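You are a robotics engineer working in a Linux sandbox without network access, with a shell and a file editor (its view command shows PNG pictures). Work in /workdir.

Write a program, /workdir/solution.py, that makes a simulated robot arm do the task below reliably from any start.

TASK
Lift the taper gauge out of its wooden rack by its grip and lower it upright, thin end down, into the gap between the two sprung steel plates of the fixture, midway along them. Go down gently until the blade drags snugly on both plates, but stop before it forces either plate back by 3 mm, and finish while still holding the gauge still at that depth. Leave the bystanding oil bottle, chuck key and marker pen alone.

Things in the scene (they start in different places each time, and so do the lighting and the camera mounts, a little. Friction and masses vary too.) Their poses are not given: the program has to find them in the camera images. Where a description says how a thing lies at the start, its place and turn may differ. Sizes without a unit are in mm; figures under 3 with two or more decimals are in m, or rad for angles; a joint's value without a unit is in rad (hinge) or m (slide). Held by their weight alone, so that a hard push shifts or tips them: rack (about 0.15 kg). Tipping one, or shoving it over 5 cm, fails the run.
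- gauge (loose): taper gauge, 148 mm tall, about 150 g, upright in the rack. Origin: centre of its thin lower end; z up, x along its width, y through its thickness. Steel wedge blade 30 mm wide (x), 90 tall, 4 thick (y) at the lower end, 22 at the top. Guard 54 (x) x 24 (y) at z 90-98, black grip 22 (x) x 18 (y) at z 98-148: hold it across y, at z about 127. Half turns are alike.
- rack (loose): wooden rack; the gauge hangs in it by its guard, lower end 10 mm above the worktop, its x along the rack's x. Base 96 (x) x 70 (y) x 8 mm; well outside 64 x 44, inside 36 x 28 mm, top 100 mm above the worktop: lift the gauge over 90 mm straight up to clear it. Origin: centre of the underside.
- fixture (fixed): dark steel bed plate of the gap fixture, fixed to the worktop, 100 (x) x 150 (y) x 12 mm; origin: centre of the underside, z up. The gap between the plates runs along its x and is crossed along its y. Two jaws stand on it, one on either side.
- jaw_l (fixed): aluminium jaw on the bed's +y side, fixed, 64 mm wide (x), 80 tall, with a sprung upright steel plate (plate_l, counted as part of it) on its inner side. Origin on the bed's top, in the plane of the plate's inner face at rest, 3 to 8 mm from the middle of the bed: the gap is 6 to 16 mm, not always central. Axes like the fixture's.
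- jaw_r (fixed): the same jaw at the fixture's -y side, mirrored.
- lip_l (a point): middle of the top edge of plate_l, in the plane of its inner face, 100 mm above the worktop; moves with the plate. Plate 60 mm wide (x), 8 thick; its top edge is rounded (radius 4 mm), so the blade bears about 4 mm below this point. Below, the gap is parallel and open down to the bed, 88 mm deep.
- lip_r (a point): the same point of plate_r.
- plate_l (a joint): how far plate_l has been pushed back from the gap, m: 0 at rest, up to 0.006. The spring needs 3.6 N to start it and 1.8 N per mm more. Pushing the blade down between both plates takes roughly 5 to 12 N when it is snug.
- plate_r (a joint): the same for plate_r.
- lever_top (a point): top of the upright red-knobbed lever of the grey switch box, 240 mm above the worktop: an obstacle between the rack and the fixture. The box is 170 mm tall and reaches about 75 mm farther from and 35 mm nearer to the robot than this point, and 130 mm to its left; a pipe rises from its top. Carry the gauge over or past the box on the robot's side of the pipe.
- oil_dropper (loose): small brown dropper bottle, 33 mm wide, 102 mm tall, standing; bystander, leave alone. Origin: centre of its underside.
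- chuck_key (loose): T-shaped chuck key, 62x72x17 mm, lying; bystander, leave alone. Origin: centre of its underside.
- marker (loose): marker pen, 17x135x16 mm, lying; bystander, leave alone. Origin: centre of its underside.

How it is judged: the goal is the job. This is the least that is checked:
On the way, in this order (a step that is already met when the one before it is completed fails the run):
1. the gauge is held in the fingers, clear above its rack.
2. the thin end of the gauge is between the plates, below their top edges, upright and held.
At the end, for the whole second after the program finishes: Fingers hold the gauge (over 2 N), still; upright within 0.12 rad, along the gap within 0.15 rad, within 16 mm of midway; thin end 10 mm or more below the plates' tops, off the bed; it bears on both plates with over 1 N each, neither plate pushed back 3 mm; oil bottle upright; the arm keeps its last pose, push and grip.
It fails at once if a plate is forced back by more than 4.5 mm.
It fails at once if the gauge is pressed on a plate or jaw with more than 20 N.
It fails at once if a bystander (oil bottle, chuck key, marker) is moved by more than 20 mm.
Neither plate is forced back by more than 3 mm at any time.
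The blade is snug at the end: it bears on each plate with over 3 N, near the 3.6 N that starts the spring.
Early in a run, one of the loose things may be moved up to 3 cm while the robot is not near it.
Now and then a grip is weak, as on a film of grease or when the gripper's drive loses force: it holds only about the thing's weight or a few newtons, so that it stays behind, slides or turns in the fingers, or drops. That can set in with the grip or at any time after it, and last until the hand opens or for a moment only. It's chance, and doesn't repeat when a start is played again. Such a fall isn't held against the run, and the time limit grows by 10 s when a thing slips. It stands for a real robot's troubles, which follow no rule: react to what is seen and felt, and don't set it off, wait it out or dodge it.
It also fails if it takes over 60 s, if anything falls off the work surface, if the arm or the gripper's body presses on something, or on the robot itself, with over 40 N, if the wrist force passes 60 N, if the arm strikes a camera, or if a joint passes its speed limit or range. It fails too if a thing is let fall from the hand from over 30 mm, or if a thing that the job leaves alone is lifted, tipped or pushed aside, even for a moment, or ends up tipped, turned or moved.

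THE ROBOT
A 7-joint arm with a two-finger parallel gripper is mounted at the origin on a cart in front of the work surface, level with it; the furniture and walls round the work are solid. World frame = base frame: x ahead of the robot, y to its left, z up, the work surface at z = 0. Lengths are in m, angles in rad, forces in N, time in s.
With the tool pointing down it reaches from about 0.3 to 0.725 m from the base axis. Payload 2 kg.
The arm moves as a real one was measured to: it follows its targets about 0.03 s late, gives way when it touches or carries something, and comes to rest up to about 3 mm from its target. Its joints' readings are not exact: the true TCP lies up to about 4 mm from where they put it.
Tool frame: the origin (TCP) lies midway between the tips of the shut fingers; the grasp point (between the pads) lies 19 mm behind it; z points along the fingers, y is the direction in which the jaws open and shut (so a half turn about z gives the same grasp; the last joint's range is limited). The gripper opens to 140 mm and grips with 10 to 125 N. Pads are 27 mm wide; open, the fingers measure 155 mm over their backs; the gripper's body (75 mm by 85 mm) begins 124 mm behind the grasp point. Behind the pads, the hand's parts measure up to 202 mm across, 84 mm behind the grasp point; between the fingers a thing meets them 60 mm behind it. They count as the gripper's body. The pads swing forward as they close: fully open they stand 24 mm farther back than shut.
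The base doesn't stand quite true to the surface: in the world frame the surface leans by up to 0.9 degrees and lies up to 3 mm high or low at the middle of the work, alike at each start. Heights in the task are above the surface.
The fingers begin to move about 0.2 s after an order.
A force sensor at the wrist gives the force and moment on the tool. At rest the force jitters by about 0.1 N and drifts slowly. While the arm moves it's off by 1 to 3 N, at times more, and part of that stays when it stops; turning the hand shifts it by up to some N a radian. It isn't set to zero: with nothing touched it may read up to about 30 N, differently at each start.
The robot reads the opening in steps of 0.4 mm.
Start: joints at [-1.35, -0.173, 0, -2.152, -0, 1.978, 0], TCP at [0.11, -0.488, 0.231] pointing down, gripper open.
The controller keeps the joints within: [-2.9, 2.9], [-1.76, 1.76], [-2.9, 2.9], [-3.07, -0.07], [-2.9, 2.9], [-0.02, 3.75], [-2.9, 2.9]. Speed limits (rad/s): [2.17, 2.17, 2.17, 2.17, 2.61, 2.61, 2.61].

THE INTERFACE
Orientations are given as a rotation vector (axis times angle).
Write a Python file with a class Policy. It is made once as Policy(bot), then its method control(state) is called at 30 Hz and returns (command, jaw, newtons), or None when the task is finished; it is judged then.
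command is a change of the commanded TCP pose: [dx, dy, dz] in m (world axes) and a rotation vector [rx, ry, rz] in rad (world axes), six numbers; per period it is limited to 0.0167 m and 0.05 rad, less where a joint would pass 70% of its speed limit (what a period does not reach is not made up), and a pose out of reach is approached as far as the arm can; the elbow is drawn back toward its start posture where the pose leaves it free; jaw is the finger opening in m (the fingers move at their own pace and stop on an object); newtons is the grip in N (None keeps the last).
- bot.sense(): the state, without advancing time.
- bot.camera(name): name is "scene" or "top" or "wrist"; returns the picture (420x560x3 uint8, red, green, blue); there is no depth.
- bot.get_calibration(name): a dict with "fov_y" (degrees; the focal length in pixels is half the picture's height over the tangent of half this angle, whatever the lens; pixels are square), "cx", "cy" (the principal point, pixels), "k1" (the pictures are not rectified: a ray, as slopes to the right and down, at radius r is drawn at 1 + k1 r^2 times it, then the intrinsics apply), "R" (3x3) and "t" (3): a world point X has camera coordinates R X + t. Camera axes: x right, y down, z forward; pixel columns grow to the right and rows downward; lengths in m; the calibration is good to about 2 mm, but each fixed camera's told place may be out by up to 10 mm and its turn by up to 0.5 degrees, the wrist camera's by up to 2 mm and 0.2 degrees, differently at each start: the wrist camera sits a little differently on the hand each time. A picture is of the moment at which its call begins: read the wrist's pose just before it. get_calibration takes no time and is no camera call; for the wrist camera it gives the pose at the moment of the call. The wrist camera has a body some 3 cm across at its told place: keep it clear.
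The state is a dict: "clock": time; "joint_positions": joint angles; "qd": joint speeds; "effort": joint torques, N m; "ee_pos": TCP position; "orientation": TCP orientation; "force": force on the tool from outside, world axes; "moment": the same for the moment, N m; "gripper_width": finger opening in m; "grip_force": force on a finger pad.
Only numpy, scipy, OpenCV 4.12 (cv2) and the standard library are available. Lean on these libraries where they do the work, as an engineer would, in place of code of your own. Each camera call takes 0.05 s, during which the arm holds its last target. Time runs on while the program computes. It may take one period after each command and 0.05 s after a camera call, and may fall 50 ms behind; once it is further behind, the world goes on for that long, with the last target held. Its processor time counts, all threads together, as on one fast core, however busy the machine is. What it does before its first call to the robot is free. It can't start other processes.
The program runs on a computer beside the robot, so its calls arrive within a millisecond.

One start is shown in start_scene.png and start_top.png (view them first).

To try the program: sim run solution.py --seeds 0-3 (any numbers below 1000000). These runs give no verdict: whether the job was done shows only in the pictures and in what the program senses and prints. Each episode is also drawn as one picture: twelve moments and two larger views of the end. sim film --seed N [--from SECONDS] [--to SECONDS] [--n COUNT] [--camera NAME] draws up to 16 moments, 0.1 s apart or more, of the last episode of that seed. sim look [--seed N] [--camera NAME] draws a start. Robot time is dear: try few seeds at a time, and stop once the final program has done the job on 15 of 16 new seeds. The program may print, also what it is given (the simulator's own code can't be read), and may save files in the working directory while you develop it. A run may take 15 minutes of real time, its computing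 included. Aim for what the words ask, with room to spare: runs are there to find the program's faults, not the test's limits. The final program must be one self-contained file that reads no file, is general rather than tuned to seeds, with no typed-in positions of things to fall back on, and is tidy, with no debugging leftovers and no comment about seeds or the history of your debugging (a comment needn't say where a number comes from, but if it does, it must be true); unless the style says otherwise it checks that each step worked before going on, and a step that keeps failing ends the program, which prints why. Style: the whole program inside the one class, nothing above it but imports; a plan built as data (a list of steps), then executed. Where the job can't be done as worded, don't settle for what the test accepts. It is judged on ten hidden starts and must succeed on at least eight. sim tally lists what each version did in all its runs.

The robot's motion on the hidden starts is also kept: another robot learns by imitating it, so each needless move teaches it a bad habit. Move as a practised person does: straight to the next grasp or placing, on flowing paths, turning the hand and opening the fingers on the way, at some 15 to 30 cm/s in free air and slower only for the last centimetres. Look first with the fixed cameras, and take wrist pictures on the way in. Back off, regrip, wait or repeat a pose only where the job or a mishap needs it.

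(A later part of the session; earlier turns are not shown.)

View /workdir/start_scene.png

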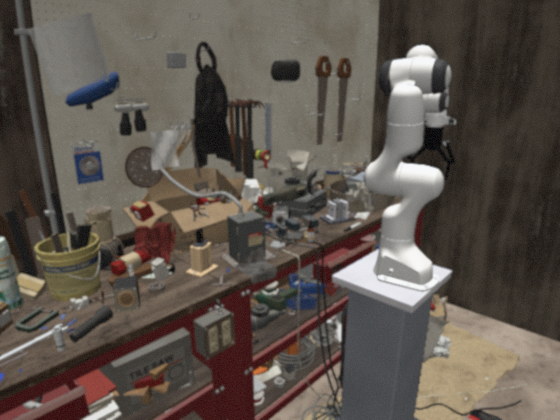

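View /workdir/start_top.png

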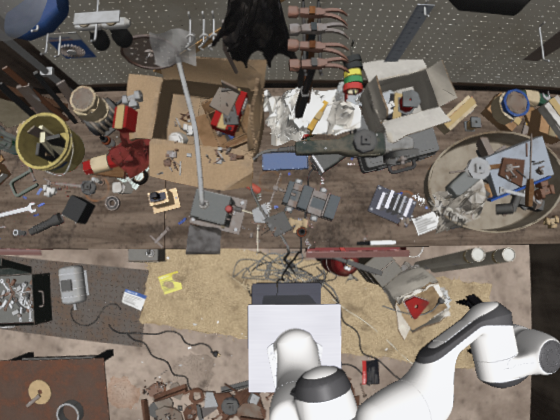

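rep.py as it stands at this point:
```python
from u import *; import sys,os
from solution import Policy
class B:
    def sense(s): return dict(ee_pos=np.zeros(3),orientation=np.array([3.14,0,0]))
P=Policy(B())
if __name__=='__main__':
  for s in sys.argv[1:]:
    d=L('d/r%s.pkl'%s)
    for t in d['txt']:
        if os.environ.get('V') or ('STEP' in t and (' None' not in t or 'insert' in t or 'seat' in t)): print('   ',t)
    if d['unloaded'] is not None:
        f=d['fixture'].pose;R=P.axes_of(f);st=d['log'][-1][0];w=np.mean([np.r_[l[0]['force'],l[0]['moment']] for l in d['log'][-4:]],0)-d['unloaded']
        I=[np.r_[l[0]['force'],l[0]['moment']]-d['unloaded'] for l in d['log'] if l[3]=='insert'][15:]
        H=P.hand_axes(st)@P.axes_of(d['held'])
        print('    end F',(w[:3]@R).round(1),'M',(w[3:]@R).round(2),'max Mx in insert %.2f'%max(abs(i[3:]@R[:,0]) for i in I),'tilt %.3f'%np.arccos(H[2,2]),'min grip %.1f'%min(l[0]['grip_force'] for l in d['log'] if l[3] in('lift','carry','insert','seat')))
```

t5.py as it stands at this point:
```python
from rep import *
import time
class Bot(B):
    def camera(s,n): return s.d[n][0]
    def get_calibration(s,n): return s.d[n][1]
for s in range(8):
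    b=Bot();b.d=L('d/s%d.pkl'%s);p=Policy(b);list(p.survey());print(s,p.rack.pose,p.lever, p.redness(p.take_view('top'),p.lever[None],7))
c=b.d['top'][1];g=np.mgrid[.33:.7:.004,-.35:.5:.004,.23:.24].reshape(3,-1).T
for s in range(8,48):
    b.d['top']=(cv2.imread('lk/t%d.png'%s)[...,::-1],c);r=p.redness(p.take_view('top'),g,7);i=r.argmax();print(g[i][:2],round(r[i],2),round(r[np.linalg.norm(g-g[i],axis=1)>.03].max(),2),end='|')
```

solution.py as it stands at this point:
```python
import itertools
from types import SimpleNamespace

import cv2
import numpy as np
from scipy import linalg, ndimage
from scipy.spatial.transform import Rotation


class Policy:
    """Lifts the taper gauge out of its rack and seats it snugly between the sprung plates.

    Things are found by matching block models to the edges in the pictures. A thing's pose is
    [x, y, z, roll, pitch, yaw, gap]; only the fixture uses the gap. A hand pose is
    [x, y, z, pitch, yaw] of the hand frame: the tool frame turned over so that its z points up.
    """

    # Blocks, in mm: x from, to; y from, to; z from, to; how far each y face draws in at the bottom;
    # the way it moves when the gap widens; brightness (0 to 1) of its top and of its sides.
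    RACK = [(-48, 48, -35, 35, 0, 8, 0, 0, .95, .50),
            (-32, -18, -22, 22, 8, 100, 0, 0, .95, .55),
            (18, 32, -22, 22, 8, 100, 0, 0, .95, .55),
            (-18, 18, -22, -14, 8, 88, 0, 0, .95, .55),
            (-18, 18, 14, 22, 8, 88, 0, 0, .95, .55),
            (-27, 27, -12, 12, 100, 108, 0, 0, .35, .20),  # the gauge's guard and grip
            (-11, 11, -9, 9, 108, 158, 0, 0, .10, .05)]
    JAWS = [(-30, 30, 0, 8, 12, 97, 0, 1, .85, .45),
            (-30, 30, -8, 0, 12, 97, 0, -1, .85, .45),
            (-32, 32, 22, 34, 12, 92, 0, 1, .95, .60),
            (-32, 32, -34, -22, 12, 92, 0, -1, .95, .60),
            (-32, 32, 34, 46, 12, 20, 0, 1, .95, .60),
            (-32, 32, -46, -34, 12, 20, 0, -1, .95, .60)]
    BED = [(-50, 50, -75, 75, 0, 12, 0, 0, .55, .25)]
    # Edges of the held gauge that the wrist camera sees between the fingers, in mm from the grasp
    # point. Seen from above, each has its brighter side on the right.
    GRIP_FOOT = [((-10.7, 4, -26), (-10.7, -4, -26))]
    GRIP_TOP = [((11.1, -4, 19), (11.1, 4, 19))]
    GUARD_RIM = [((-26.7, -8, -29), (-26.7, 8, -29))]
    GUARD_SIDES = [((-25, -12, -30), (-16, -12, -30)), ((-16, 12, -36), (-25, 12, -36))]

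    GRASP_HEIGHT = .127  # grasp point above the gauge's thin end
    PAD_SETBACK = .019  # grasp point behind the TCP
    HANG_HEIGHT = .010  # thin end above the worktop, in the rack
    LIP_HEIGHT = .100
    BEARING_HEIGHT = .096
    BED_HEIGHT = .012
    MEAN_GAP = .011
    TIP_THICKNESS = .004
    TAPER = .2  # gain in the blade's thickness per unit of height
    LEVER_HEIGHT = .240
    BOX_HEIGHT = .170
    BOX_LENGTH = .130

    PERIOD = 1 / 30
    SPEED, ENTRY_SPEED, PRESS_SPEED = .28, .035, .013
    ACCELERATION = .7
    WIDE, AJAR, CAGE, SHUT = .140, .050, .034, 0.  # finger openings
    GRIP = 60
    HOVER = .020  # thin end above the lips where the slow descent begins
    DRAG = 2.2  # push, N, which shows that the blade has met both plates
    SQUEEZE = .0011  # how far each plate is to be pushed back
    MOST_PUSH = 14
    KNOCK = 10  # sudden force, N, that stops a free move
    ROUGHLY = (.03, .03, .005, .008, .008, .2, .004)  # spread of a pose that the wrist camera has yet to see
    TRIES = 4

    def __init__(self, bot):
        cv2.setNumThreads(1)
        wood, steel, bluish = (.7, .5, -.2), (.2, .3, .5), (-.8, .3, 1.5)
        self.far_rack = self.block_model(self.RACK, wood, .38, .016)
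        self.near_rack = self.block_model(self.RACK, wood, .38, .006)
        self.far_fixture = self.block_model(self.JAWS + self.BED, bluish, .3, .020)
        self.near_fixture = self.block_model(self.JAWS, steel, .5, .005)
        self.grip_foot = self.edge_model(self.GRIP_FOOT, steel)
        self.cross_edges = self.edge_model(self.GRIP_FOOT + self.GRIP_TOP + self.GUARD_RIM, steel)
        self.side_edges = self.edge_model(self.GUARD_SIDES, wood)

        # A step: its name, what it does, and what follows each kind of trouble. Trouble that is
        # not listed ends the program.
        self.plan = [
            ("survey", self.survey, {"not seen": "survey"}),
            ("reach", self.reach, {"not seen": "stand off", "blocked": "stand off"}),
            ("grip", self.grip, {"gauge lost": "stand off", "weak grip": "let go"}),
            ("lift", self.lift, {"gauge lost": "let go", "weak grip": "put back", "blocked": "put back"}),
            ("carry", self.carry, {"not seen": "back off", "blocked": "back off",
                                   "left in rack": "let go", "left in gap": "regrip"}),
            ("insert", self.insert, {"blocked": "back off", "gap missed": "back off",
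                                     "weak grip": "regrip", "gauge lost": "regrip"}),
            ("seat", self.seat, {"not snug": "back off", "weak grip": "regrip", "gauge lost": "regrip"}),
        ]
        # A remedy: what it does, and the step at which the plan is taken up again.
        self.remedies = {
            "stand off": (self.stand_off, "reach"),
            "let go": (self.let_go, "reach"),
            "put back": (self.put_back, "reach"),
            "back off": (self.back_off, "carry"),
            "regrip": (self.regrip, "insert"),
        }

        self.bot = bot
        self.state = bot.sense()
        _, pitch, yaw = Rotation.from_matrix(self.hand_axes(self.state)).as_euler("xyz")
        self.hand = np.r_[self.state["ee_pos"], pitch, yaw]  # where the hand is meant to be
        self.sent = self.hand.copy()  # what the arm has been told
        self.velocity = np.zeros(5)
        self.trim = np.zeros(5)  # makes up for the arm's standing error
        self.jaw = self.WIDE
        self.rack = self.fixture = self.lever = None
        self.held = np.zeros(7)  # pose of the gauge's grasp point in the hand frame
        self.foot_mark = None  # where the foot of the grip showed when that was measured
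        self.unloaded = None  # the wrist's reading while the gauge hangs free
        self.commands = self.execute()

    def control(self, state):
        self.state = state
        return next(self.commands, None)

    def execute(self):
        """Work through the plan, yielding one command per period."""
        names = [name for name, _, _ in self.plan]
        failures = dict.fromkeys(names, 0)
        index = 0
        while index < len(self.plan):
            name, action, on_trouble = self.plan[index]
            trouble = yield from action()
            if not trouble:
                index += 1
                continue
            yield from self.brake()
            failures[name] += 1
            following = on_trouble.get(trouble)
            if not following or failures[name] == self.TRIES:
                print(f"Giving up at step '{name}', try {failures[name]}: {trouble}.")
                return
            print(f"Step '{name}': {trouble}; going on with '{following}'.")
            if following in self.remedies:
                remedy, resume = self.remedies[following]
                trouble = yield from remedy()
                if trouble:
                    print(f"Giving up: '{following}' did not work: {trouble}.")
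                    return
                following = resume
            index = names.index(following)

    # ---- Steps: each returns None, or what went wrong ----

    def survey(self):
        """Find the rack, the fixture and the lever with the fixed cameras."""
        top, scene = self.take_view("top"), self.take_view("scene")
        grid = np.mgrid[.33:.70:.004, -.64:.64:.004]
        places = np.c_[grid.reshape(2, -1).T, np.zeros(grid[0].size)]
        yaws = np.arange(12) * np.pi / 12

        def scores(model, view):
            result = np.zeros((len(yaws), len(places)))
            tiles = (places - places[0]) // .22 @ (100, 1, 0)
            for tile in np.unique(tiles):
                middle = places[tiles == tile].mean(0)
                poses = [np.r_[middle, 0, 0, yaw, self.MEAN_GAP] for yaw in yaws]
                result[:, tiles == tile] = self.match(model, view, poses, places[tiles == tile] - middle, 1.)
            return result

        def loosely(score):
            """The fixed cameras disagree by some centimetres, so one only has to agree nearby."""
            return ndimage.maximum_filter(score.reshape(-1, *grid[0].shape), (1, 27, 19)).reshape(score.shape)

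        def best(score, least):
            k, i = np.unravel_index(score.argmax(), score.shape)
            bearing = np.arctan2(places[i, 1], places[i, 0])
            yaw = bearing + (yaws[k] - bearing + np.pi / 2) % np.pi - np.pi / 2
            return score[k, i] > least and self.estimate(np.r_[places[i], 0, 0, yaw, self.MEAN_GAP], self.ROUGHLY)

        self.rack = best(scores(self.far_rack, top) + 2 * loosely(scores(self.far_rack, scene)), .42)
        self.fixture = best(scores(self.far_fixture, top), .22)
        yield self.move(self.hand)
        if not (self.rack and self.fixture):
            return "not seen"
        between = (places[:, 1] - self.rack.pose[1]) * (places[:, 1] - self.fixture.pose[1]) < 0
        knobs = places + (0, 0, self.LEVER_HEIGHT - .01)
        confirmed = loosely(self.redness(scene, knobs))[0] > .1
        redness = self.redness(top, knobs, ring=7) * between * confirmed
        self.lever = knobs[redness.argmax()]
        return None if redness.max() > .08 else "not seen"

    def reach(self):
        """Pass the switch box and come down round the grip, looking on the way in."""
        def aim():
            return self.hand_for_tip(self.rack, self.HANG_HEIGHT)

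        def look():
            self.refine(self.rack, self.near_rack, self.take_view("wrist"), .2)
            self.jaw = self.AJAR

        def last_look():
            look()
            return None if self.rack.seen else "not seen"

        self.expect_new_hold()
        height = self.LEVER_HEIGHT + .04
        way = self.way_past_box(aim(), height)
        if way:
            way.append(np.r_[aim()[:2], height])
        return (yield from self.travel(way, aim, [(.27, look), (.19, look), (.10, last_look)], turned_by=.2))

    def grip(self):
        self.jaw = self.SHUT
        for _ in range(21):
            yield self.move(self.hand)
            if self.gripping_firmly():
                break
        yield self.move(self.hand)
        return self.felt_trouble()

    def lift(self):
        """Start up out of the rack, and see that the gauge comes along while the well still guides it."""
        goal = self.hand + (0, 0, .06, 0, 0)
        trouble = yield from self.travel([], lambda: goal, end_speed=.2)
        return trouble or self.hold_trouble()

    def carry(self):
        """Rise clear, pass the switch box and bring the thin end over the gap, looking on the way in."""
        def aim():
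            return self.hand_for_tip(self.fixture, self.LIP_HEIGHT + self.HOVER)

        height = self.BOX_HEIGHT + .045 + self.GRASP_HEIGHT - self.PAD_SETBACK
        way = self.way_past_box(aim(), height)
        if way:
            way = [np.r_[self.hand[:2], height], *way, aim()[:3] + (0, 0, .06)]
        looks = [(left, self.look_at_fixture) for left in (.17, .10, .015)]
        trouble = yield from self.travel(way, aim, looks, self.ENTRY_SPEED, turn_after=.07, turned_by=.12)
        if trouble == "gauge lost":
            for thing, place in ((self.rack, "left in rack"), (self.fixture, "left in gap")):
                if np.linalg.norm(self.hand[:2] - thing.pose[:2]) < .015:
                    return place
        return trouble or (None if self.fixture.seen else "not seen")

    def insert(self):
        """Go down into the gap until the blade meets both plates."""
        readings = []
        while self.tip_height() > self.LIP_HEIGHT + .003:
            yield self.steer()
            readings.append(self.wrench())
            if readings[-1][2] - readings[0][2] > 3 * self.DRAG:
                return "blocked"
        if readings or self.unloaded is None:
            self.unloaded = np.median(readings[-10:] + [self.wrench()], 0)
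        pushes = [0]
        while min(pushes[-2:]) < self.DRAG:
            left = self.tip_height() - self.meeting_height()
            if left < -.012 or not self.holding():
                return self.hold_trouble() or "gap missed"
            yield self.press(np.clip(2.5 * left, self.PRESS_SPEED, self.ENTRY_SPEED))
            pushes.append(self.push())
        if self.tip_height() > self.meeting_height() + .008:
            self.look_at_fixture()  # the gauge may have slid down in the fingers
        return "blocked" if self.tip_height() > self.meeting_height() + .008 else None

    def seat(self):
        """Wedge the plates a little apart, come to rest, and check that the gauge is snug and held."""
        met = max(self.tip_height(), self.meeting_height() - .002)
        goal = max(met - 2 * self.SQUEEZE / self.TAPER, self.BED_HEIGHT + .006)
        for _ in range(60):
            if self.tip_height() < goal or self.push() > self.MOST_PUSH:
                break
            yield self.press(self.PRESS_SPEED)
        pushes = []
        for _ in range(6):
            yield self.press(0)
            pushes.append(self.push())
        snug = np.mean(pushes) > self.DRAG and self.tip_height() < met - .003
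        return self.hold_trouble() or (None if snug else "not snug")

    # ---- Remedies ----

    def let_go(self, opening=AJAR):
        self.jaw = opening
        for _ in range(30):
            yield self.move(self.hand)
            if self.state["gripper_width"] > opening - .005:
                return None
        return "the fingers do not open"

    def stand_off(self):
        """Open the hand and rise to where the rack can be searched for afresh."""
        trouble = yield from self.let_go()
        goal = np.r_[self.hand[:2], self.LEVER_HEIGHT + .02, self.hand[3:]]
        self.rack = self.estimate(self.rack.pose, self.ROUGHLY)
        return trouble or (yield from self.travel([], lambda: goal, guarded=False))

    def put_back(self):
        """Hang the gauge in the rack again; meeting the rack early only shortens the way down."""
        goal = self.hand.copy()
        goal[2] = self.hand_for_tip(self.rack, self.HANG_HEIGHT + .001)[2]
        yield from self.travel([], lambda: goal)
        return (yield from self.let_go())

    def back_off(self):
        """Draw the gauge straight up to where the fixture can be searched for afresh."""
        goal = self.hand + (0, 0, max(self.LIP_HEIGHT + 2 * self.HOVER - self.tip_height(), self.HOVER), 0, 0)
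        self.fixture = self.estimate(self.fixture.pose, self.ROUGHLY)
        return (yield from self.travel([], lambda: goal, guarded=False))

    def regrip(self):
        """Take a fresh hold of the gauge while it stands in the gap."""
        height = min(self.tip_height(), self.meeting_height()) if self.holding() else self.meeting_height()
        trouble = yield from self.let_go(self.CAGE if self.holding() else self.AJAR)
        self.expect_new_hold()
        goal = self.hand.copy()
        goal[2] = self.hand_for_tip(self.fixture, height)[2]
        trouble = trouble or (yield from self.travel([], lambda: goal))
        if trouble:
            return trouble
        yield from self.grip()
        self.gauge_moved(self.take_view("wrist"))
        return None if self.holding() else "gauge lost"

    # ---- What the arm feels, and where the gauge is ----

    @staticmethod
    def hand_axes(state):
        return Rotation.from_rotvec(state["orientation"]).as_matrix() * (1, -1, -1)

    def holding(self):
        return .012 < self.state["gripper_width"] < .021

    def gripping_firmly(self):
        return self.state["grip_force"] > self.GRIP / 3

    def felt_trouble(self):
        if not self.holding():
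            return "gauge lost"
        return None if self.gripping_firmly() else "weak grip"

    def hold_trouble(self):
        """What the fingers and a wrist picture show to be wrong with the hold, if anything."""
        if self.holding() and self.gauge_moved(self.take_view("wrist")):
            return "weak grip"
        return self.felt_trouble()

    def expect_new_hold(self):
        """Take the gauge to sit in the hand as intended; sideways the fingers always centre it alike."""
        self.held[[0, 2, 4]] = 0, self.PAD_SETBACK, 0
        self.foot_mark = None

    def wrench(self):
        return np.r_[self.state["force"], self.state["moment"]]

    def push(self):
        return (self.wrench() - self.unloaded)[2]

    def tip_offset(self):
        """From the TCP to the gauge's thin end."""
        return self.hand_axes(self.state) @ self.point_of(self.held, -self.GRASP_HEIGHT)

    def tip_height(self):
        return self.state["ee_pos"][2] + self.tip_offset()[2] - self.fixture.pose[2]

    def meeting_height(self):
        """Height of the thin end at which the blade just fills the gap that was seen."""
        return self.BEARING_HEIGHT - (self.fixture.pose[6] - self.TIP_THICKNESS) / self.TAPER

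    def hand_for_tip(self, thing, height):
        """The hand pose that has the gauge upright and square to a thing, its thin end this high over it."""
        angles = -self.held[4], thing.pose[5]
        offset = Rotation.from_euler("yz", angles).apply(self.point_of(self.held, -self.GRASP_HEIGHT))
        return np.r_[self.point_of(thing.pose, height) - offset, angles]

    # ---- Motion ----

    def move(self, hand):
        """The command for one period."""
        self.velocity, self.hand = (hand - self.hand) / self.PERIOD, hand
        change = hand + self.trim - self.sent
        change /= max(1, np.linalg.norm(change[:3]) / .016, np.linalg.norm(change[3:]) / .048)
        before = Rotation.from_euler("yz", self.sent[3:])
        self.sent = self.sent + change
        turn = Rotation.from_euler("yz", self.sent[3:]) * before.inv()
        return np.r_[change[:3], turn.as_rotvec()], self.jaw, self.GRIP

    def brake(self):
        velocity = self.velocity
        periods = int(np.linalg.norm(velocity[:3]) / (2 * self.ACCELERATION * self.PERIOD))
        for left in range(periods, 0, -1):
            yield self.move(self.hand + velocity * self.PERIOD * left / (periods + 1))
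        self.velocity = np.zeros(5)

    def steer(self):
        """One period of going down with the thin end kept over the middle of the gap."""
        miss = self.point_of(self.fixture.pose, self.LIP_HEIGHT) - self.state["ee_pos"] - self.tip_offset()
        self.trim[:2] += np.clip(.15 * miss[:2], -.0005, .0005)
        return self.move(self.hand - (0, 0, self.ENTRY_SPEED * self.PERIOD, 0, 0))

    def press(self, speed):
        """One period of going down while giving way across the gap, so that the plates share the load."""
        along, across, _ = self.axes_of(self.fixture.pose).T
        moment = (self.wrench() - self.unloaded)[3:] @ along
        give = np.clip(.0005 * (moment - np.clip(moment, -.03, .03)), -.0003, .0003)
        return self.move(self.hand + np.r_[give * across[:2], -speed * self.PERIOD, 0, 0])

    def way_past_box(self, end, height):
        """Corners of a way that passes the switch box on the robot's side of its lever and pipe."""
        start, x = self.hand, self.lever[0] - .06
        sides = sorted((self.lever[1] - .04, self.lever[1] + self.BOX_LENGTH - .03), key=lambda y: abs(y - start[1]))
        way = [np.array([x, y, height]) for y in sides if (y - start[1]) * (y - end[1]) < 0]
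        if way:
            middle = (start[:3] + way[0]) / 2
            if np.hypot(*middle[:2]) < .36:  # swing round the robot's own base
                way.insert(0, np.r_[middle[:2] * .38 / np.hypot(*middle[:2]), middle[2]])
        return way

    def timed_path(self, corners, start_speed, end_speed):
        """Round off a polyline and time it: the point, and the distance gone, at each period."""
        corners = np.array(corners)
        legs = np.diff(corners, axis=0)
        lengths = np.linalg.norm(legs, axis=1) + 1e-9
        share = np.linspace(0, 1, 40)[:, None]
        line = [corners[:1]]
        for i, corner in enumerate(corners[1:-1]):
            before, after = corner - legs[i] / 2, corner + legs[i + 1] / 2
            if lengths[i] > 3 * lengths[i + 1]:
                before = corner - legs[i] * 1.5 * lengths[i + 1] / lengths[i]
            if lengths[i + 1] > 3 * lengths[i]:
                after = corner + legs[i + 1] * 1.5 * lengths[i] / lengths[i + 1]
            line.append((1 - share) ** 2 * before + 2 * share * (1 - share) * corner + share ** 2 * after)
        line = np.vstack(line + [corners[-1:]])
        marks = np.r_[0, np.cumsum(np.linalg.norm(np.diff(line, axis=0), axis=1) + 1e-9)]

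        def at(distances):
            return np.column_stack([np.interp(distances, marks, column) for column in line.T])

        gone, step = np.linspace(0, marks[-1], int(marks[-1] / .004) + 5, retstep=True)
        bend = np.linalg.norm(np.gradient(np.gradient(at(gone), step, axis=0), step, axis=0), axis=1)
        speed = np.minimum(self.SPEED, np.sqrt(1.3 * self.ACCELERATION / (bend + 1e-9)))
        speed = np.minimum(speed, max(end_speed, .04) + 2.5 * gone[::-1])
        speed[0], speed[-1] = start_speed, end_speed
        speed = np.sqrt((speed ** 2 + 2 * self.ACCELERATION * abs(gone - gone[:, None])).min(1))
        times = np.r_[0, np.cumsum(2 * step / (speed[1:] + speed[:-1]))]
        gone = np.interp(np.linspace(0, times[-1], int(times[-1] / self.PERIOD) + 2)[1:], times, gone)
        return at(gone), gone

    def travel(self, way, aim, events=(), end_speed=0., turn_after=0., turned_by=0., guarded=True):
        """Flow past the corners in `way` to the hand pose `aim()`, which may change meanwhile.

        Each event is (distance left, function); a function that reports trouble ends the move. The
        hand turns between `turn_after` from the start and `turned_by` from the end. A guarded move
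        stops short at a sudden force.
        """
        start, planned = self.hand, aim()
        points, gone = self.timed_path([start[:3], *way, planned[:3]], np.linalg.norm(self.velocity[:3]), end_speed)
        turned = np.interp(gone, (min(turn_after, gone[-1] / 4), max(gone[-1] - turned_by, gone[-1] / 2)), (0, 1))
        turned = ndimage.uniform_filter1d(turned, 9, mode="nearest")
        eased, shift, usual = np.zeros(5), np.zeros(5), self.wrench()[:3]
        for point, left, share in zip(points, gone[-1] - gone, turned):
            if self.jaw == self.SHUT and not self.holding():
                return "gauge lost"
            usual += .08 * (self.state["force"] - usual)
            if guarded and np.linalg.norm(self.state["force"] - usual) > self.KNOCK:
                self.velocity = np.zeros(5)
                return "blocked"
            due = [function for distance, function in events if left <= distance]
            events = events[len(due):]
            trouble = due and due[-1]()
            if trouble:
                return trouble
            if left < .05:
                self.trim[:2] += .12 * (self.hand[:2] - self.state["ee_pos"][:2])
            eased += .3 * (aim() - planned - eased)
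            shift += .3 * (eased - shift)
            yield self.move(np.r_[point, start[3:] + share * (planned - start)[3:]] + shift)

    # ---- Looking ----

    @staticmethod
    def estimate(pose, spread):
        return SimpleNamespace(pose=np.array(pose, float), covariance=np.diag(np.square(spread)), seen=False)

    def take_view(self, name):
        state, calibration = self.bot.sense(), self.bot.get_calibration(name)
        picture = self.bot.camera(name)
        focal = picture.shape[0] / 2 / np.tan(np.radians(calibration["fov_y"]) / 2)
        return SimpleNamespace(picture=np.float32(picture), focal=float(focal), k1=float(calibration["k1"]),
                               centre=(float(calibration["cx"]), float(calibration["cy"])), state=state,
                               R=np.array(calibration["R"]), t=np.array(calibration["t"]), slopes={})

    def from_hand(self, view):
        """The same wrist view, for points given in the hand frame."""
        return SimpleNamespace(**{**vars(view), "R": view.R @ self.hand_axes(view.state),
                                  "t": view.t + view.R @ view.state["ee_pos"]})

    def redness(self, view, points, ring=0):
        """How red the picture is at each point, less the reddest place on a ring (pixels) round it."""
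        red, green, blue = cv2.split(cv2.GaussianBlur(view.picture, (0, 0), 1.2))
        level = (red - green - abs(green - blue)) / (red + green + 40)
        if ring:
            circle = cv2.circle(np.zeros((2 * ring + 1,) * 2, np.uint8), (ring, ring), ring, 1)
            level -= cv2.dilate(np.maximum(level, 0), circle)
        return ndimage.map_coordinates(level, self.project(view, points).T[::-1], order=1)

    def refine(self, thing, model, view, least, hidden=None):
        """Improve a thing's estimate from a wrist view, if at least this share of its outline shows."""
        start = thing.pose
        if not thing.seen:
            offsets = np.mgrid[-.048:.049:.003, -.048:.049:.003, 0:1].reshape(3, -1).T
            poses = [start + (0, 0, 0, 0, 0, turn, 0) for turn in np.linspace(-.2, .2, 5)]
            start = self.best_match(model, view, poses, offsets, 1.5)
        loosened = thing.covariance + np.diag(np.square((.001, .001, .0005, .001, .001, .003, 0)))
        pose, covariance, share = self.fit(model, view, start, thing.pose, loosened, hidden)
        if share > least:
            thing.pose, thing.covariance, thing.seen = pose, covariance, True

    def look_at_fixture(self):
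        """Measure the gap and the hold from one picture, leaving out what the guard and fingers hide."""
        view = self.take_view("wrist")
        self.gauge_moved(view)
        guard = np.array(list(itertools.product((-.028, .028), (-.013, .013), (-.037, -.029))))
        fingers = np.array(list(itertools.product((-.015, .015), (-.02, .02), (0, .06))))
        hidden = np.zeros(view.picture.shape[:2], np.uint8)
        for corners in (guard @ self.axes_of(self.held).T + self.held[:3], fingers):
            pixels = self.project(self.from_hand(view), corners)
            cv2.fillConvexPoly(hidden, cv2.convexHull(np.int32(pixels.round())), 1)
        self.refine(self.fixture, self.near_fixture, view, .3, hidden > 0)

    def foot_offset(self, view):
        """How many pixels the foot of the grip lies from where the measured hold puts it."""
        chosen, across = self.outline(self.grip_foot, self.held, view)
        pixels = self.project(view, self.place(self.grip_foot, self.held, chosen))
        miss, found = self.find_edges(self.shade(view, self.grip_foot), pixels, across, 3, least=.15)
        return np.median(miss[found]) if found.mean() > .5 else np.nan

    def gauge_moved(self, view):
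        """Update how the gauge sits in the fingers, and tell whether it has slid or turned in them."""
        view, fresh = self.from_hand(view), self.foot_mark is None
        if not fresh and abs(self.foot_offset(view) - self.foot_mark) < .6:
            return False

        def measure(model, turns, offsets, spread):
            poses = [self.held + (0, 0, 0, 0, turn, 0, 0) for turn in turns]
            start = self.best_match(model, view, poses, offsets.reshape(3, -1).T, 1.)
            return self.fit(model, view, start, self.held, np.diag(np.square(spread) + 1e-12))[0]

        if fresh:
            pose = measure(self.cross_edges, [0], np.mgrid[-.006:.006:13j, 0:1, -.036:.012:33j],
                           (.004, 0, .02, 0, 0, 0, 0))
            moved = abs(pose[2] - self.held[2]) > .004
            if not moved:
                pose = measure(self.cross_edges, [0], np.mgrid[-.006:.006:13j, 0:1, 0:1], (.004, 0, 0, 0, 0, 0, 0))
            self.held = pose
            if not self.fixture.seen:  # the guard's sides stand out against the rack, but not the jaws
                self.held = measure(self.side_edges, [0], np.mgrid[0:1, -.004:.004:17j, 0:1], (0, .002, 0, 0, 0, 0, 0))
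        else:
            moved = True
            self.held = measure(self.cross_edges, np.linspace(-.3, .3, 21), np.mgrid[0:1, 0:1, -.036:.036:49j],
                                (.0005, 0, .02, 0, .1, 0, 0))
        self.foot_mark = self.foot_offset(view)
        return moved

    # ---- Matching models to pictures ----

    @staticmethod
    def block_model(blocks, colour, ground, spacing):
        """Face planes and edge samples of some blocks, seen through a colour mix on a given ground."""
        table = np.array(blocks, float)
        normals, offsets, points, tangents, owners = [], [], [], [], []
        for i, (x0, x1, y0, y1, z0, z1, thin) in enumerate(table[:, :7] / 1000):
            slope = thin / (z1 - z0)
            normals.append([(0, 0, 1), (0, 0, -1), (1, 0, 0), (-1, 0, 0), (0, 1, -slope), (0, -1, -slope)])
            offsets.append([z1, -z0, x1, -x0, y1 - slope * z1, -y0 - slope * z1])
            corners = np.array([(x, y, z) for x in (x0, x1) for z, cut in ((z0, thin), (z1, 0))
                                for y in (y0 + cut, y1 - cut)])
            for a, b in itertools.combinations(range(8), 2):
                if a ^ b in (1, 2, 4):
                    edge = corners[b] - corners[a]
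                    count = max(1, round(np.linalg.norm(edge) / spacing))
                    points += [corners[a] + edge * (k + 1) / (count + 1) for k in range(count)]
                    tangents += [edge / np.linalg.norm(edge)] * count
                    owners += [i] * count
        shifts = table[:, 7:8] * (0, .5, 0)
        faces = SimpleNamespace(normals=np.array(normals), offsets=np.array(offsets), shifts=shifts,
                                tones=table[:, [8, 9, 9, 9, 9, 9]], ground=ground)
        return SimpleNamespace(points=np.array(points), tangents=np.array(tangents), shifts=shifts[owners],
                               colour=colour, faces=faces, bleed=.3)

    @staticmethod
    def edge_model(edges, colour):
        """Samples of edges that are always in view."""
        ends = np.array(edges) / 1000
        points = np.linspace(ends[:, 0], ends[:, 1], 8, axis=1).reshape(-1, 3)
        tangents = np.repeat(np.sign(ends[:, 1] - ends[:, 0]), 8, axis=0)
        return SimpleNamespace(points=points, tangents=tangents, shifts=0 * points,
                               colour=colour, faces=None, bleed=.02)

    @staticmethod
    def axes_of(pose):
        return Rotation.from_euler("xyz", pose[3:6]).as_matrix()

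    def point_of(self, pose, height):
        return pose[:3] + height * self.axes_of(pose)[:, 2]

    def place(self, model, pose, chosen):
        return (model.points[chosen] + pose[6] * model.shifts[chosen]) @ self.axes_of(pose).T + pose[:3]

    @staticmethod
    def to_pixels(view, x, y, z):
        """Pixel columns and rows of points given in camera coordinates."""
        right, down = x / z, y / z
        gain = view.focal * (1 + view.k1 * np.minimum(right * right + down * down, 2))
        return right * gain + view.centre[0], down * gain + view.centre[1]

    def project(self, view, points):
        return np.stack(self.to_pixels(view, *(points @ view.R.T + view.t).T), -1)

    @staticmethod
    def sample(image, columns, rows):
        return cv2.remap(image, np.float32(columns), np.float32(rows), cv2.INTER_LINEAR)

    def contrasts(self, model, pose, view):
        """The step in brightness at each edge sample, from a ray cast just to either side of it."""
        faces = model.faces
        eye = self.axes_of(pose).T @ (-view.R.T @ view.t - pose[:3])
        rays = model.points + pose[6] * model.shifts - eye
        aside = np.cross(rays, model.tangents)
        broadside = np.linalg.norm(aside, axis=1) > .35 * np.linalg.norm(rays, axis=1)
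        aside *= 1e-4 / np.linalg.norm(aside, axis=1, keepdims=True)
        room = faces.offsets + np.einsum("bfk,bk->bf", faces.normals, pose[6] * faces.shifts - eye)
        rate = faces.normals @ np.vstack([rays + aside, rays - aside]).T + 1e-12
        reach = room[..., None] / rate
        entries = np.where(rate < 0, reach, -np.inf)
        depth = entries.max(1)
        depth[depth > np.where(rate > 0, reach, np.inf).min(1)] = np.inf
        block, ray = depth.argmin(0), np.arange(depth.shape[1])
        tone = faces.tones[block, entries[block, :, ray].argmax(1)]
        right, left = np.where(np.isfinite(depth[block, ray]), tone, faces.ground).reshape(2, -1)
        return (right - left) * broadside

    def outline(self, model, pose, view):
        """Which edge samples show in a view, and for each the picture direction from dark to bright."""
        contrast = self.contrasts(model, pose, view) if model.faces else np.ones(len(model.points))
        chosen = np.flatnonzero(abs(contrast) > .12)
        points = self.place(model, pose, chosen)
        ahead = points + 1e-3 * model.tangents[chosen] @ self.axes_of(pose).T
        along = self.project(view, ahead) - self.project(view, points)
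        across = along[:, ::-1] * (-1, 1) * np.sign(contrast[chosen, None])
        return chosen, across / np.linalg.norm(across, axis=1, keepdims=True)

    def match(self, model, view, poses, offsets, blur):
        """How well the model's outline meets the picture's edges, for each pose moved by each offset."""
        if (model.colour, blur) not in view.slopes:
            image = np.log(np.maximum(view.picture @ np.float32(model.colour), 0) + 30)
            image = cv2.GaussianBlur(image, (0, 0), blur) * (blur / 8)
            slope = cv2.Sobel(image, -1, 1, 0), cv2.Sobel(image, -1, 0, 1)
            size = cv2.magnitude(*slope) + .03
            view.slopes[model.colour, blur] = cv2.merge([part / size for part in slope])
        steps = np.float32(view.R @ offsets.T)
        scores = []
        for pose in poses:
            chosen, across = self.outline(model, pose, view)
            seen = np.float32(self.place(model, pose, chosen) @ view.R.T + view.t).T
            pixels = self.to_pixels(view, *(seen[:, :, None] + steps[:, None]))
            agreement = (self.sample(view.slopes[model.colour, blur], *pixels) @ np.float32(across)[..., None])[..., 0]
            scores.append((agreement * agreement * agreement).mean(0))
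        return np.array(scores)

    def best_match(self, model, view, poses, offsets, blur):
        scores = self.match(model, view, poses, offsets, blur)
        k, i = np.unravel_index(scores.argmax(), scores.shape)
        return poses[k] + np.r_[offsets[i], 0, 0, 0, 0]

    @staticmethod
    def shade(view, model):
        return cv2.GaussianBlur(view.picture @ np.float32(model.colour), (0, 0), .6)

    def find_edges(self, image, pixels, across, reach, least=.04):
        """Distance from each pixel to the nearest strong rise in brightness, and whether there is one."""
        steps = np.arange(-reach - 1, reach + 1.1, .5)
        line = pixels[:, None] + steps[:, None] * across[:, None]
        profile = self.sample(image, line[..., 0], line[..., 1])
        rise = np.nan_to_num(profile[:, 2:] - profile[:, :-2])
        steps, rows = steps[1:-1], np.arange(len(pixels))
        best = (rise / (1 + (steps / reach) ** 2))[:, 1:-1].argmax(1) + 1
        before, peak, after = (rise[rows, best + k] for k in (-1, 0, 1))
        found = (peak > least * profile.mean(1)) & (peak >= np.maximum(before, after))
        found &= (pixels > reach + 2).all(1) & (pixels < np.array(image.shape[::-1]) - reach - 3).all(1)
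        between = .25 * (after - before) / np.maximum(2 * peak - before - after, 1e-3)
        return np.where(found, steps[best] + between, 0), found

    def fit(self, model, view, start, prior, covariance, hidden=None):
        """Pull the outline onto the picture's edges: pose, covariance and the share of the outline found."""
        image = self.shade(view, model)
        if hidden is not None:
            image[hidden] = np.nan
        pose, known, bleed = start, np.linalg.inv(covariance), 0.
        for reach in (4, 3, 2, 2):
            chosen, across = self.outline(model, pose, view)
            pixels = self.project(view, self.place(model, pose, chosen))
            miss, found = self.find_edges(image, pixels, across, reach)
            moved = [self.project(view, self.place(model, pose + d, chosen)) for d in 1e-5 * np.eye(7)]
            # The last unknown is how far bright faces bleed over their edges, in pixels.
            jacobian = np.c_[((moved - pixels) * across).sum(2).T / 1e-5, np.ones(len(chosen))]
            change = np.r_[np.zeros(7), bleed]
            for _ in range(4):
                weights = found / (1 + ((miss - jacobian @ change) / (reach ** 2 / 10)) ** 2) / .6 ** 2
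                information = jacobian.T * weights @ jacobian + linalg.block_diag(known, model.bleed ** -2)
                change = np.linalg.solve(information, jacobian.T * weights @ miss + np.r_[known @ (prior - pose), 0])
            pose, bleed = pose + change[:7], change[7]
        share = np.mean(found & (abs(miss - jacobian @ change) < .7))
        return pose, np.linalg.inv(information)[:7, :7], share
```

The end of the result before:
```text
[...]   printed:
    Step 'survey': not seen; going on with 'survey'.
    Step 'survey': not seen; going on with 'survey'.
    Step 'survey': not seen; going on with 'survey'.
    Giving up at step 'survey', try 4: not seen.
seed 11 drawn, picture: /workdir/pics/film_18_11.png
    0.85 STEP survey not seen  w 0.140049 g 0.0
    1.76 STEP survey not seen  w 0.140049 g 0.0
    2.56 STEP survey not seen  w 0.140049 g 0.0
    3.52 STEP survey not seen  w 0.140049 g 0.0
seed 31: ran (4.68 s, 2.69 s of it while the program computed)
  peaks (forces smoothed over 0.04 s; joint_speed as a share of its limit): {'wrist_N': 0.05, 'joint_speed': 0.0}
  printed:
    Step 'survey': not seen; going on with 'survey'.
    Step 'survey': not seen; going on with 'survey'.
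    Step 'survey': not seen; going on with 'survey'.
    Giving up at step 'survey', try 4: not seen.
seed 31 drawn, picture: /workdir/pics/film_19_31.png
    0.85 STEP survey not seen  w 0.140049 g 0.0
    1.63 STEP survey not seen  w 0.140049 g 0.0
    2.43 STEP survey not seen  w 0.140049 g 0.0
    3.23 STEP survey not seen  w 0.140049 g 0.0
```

```bash
cd /workdir; sed -i 's/loosely(self.redness(scene, knobs))\[0\]/loosely(self.redness(scene, knobs))/' solution.py
cat > t5.py <<'E'
from rep import *
from scipy import ndimage
class Bot(B):
    def camera(s,n): return s.d[n][0]
    def get_calibration(s,n): return s.d[n][1]
def start(s):
    if s<8: return L('d/s%d.pkl'%s)
    return {v.name:(v.picture,dict(fov_y=np.degrees(2*np.arctan(210/v.focal)),k1=v.k1,cx=v.centre[0],cy=v.centre[1],R=v.R,t=v.t)) for v in L('d/r%d.pkl'%s)['views'][:2]}
G=np.mgrid[.33:.7:.004,-.35:.5:.004,.23:.24];g=G.reshape(3,-1).T
for s in [*range(8),11,31]:
    b=Bot();b.d=start(s);p=Policy(b);list(p.survey());print(s,p.rack.pose[[0,1,5]],p.lever,end=' ')
    r=p.redness(p.take_view('top'),g,7);sc=ndimage.maximum_filter(p.redness(p.take_view('scene'),g).reshape(G.shape[1:3]),(27,19)).ravel()
    for k in range(3):
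        i=r.argmax();print(g[i][:2],round(r[i],2),round(sc[i],2),end=' | ');r[np.linalg.norm(g-g[i],axis=1)<.03]=0
    print()
E
python3 t5.py
```

```text
0 [0.546  0.436  1.5708] [0.462 0.2   0.23 ] [0.462 0.202] 0.22 0.23 | [ 0.682 -0.03 ] 0.2 -0.01 | [0.522 0.122] 0.12 -0.02 | 
1 [0.482 0.496 1.309] [0.45  0.212 0.23 ] [0.45 0.21] 0.24 0.3 | [ 0.67  -0.018] 0.2 -0.02 | [0.51  0.134] 0.14 -0.02 | 
2 [0.546  0.424  1.0472] [0.462 0.204 0.23 ] [0.462 0.202] 0.22 0.13 | [ 0.682 -0.026] 0.17 -0.02 | [0.522 0.122] 0.12 -0.01 | 
3 [0.438  0.44   1.5708] [0.458 0.192 0.23 ] [ 0.678 -0.038] 0.22 -0.01 | [0.458 0.194] 0.21 0.3 | [0.518 0.114] 0.11 -0.02 | 
4 [0.446 0.528 1.309] [0.45  0.204 0.23 ] [0.45  0.206] 0.21 0.26 | [ 0.666 -0.026] 0.19 -0.01 | [0.51  0.126] 0.12 -0.01 | 
5 [0.462  0.488  1.0472] [0.458 0.2   0.23 ] [ 0.674 -0.03 ] 0.22 -0.01 | [0.458 0.198] 0.2 0.3 | [0.514 0.118] 0.09 -0.02 | 
6 [0.462  0.5    1.5708] [0.454 0.2   0.23 ] [0.454 0.198] 0.19 0.27 | [ 0.674 -0.03 ] 0.16 -0.02 | [0.514 0.118] 0.11 -0.01 | 
7 [0.574  0.42   1.8326] [0.454 0.2   0.23 ] [0.454 0.198] 0.21 0.22 | [ 0.674 -0.026] 0.17 -0.01 | [0.518 0.122] 0.11 -0.01 | 
11 [0.57   0.416  1.0472] [0.442 0.2   0.23 ] [ 0.662 -0.03 ] 0.25 -0.01 | [0.446 0.198] 0.2 0.3 | [0.502 0.122] 0.13 -0.01 | 
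31 [0.582 0.396 1.309] [0.466 0.204 0.23 ] [0.466 0.206] 0.2 0.24 | [ 0.682 -0.026] 0.2 -0.02 | [0.522 0.126] 0.1 -0.01 |
```

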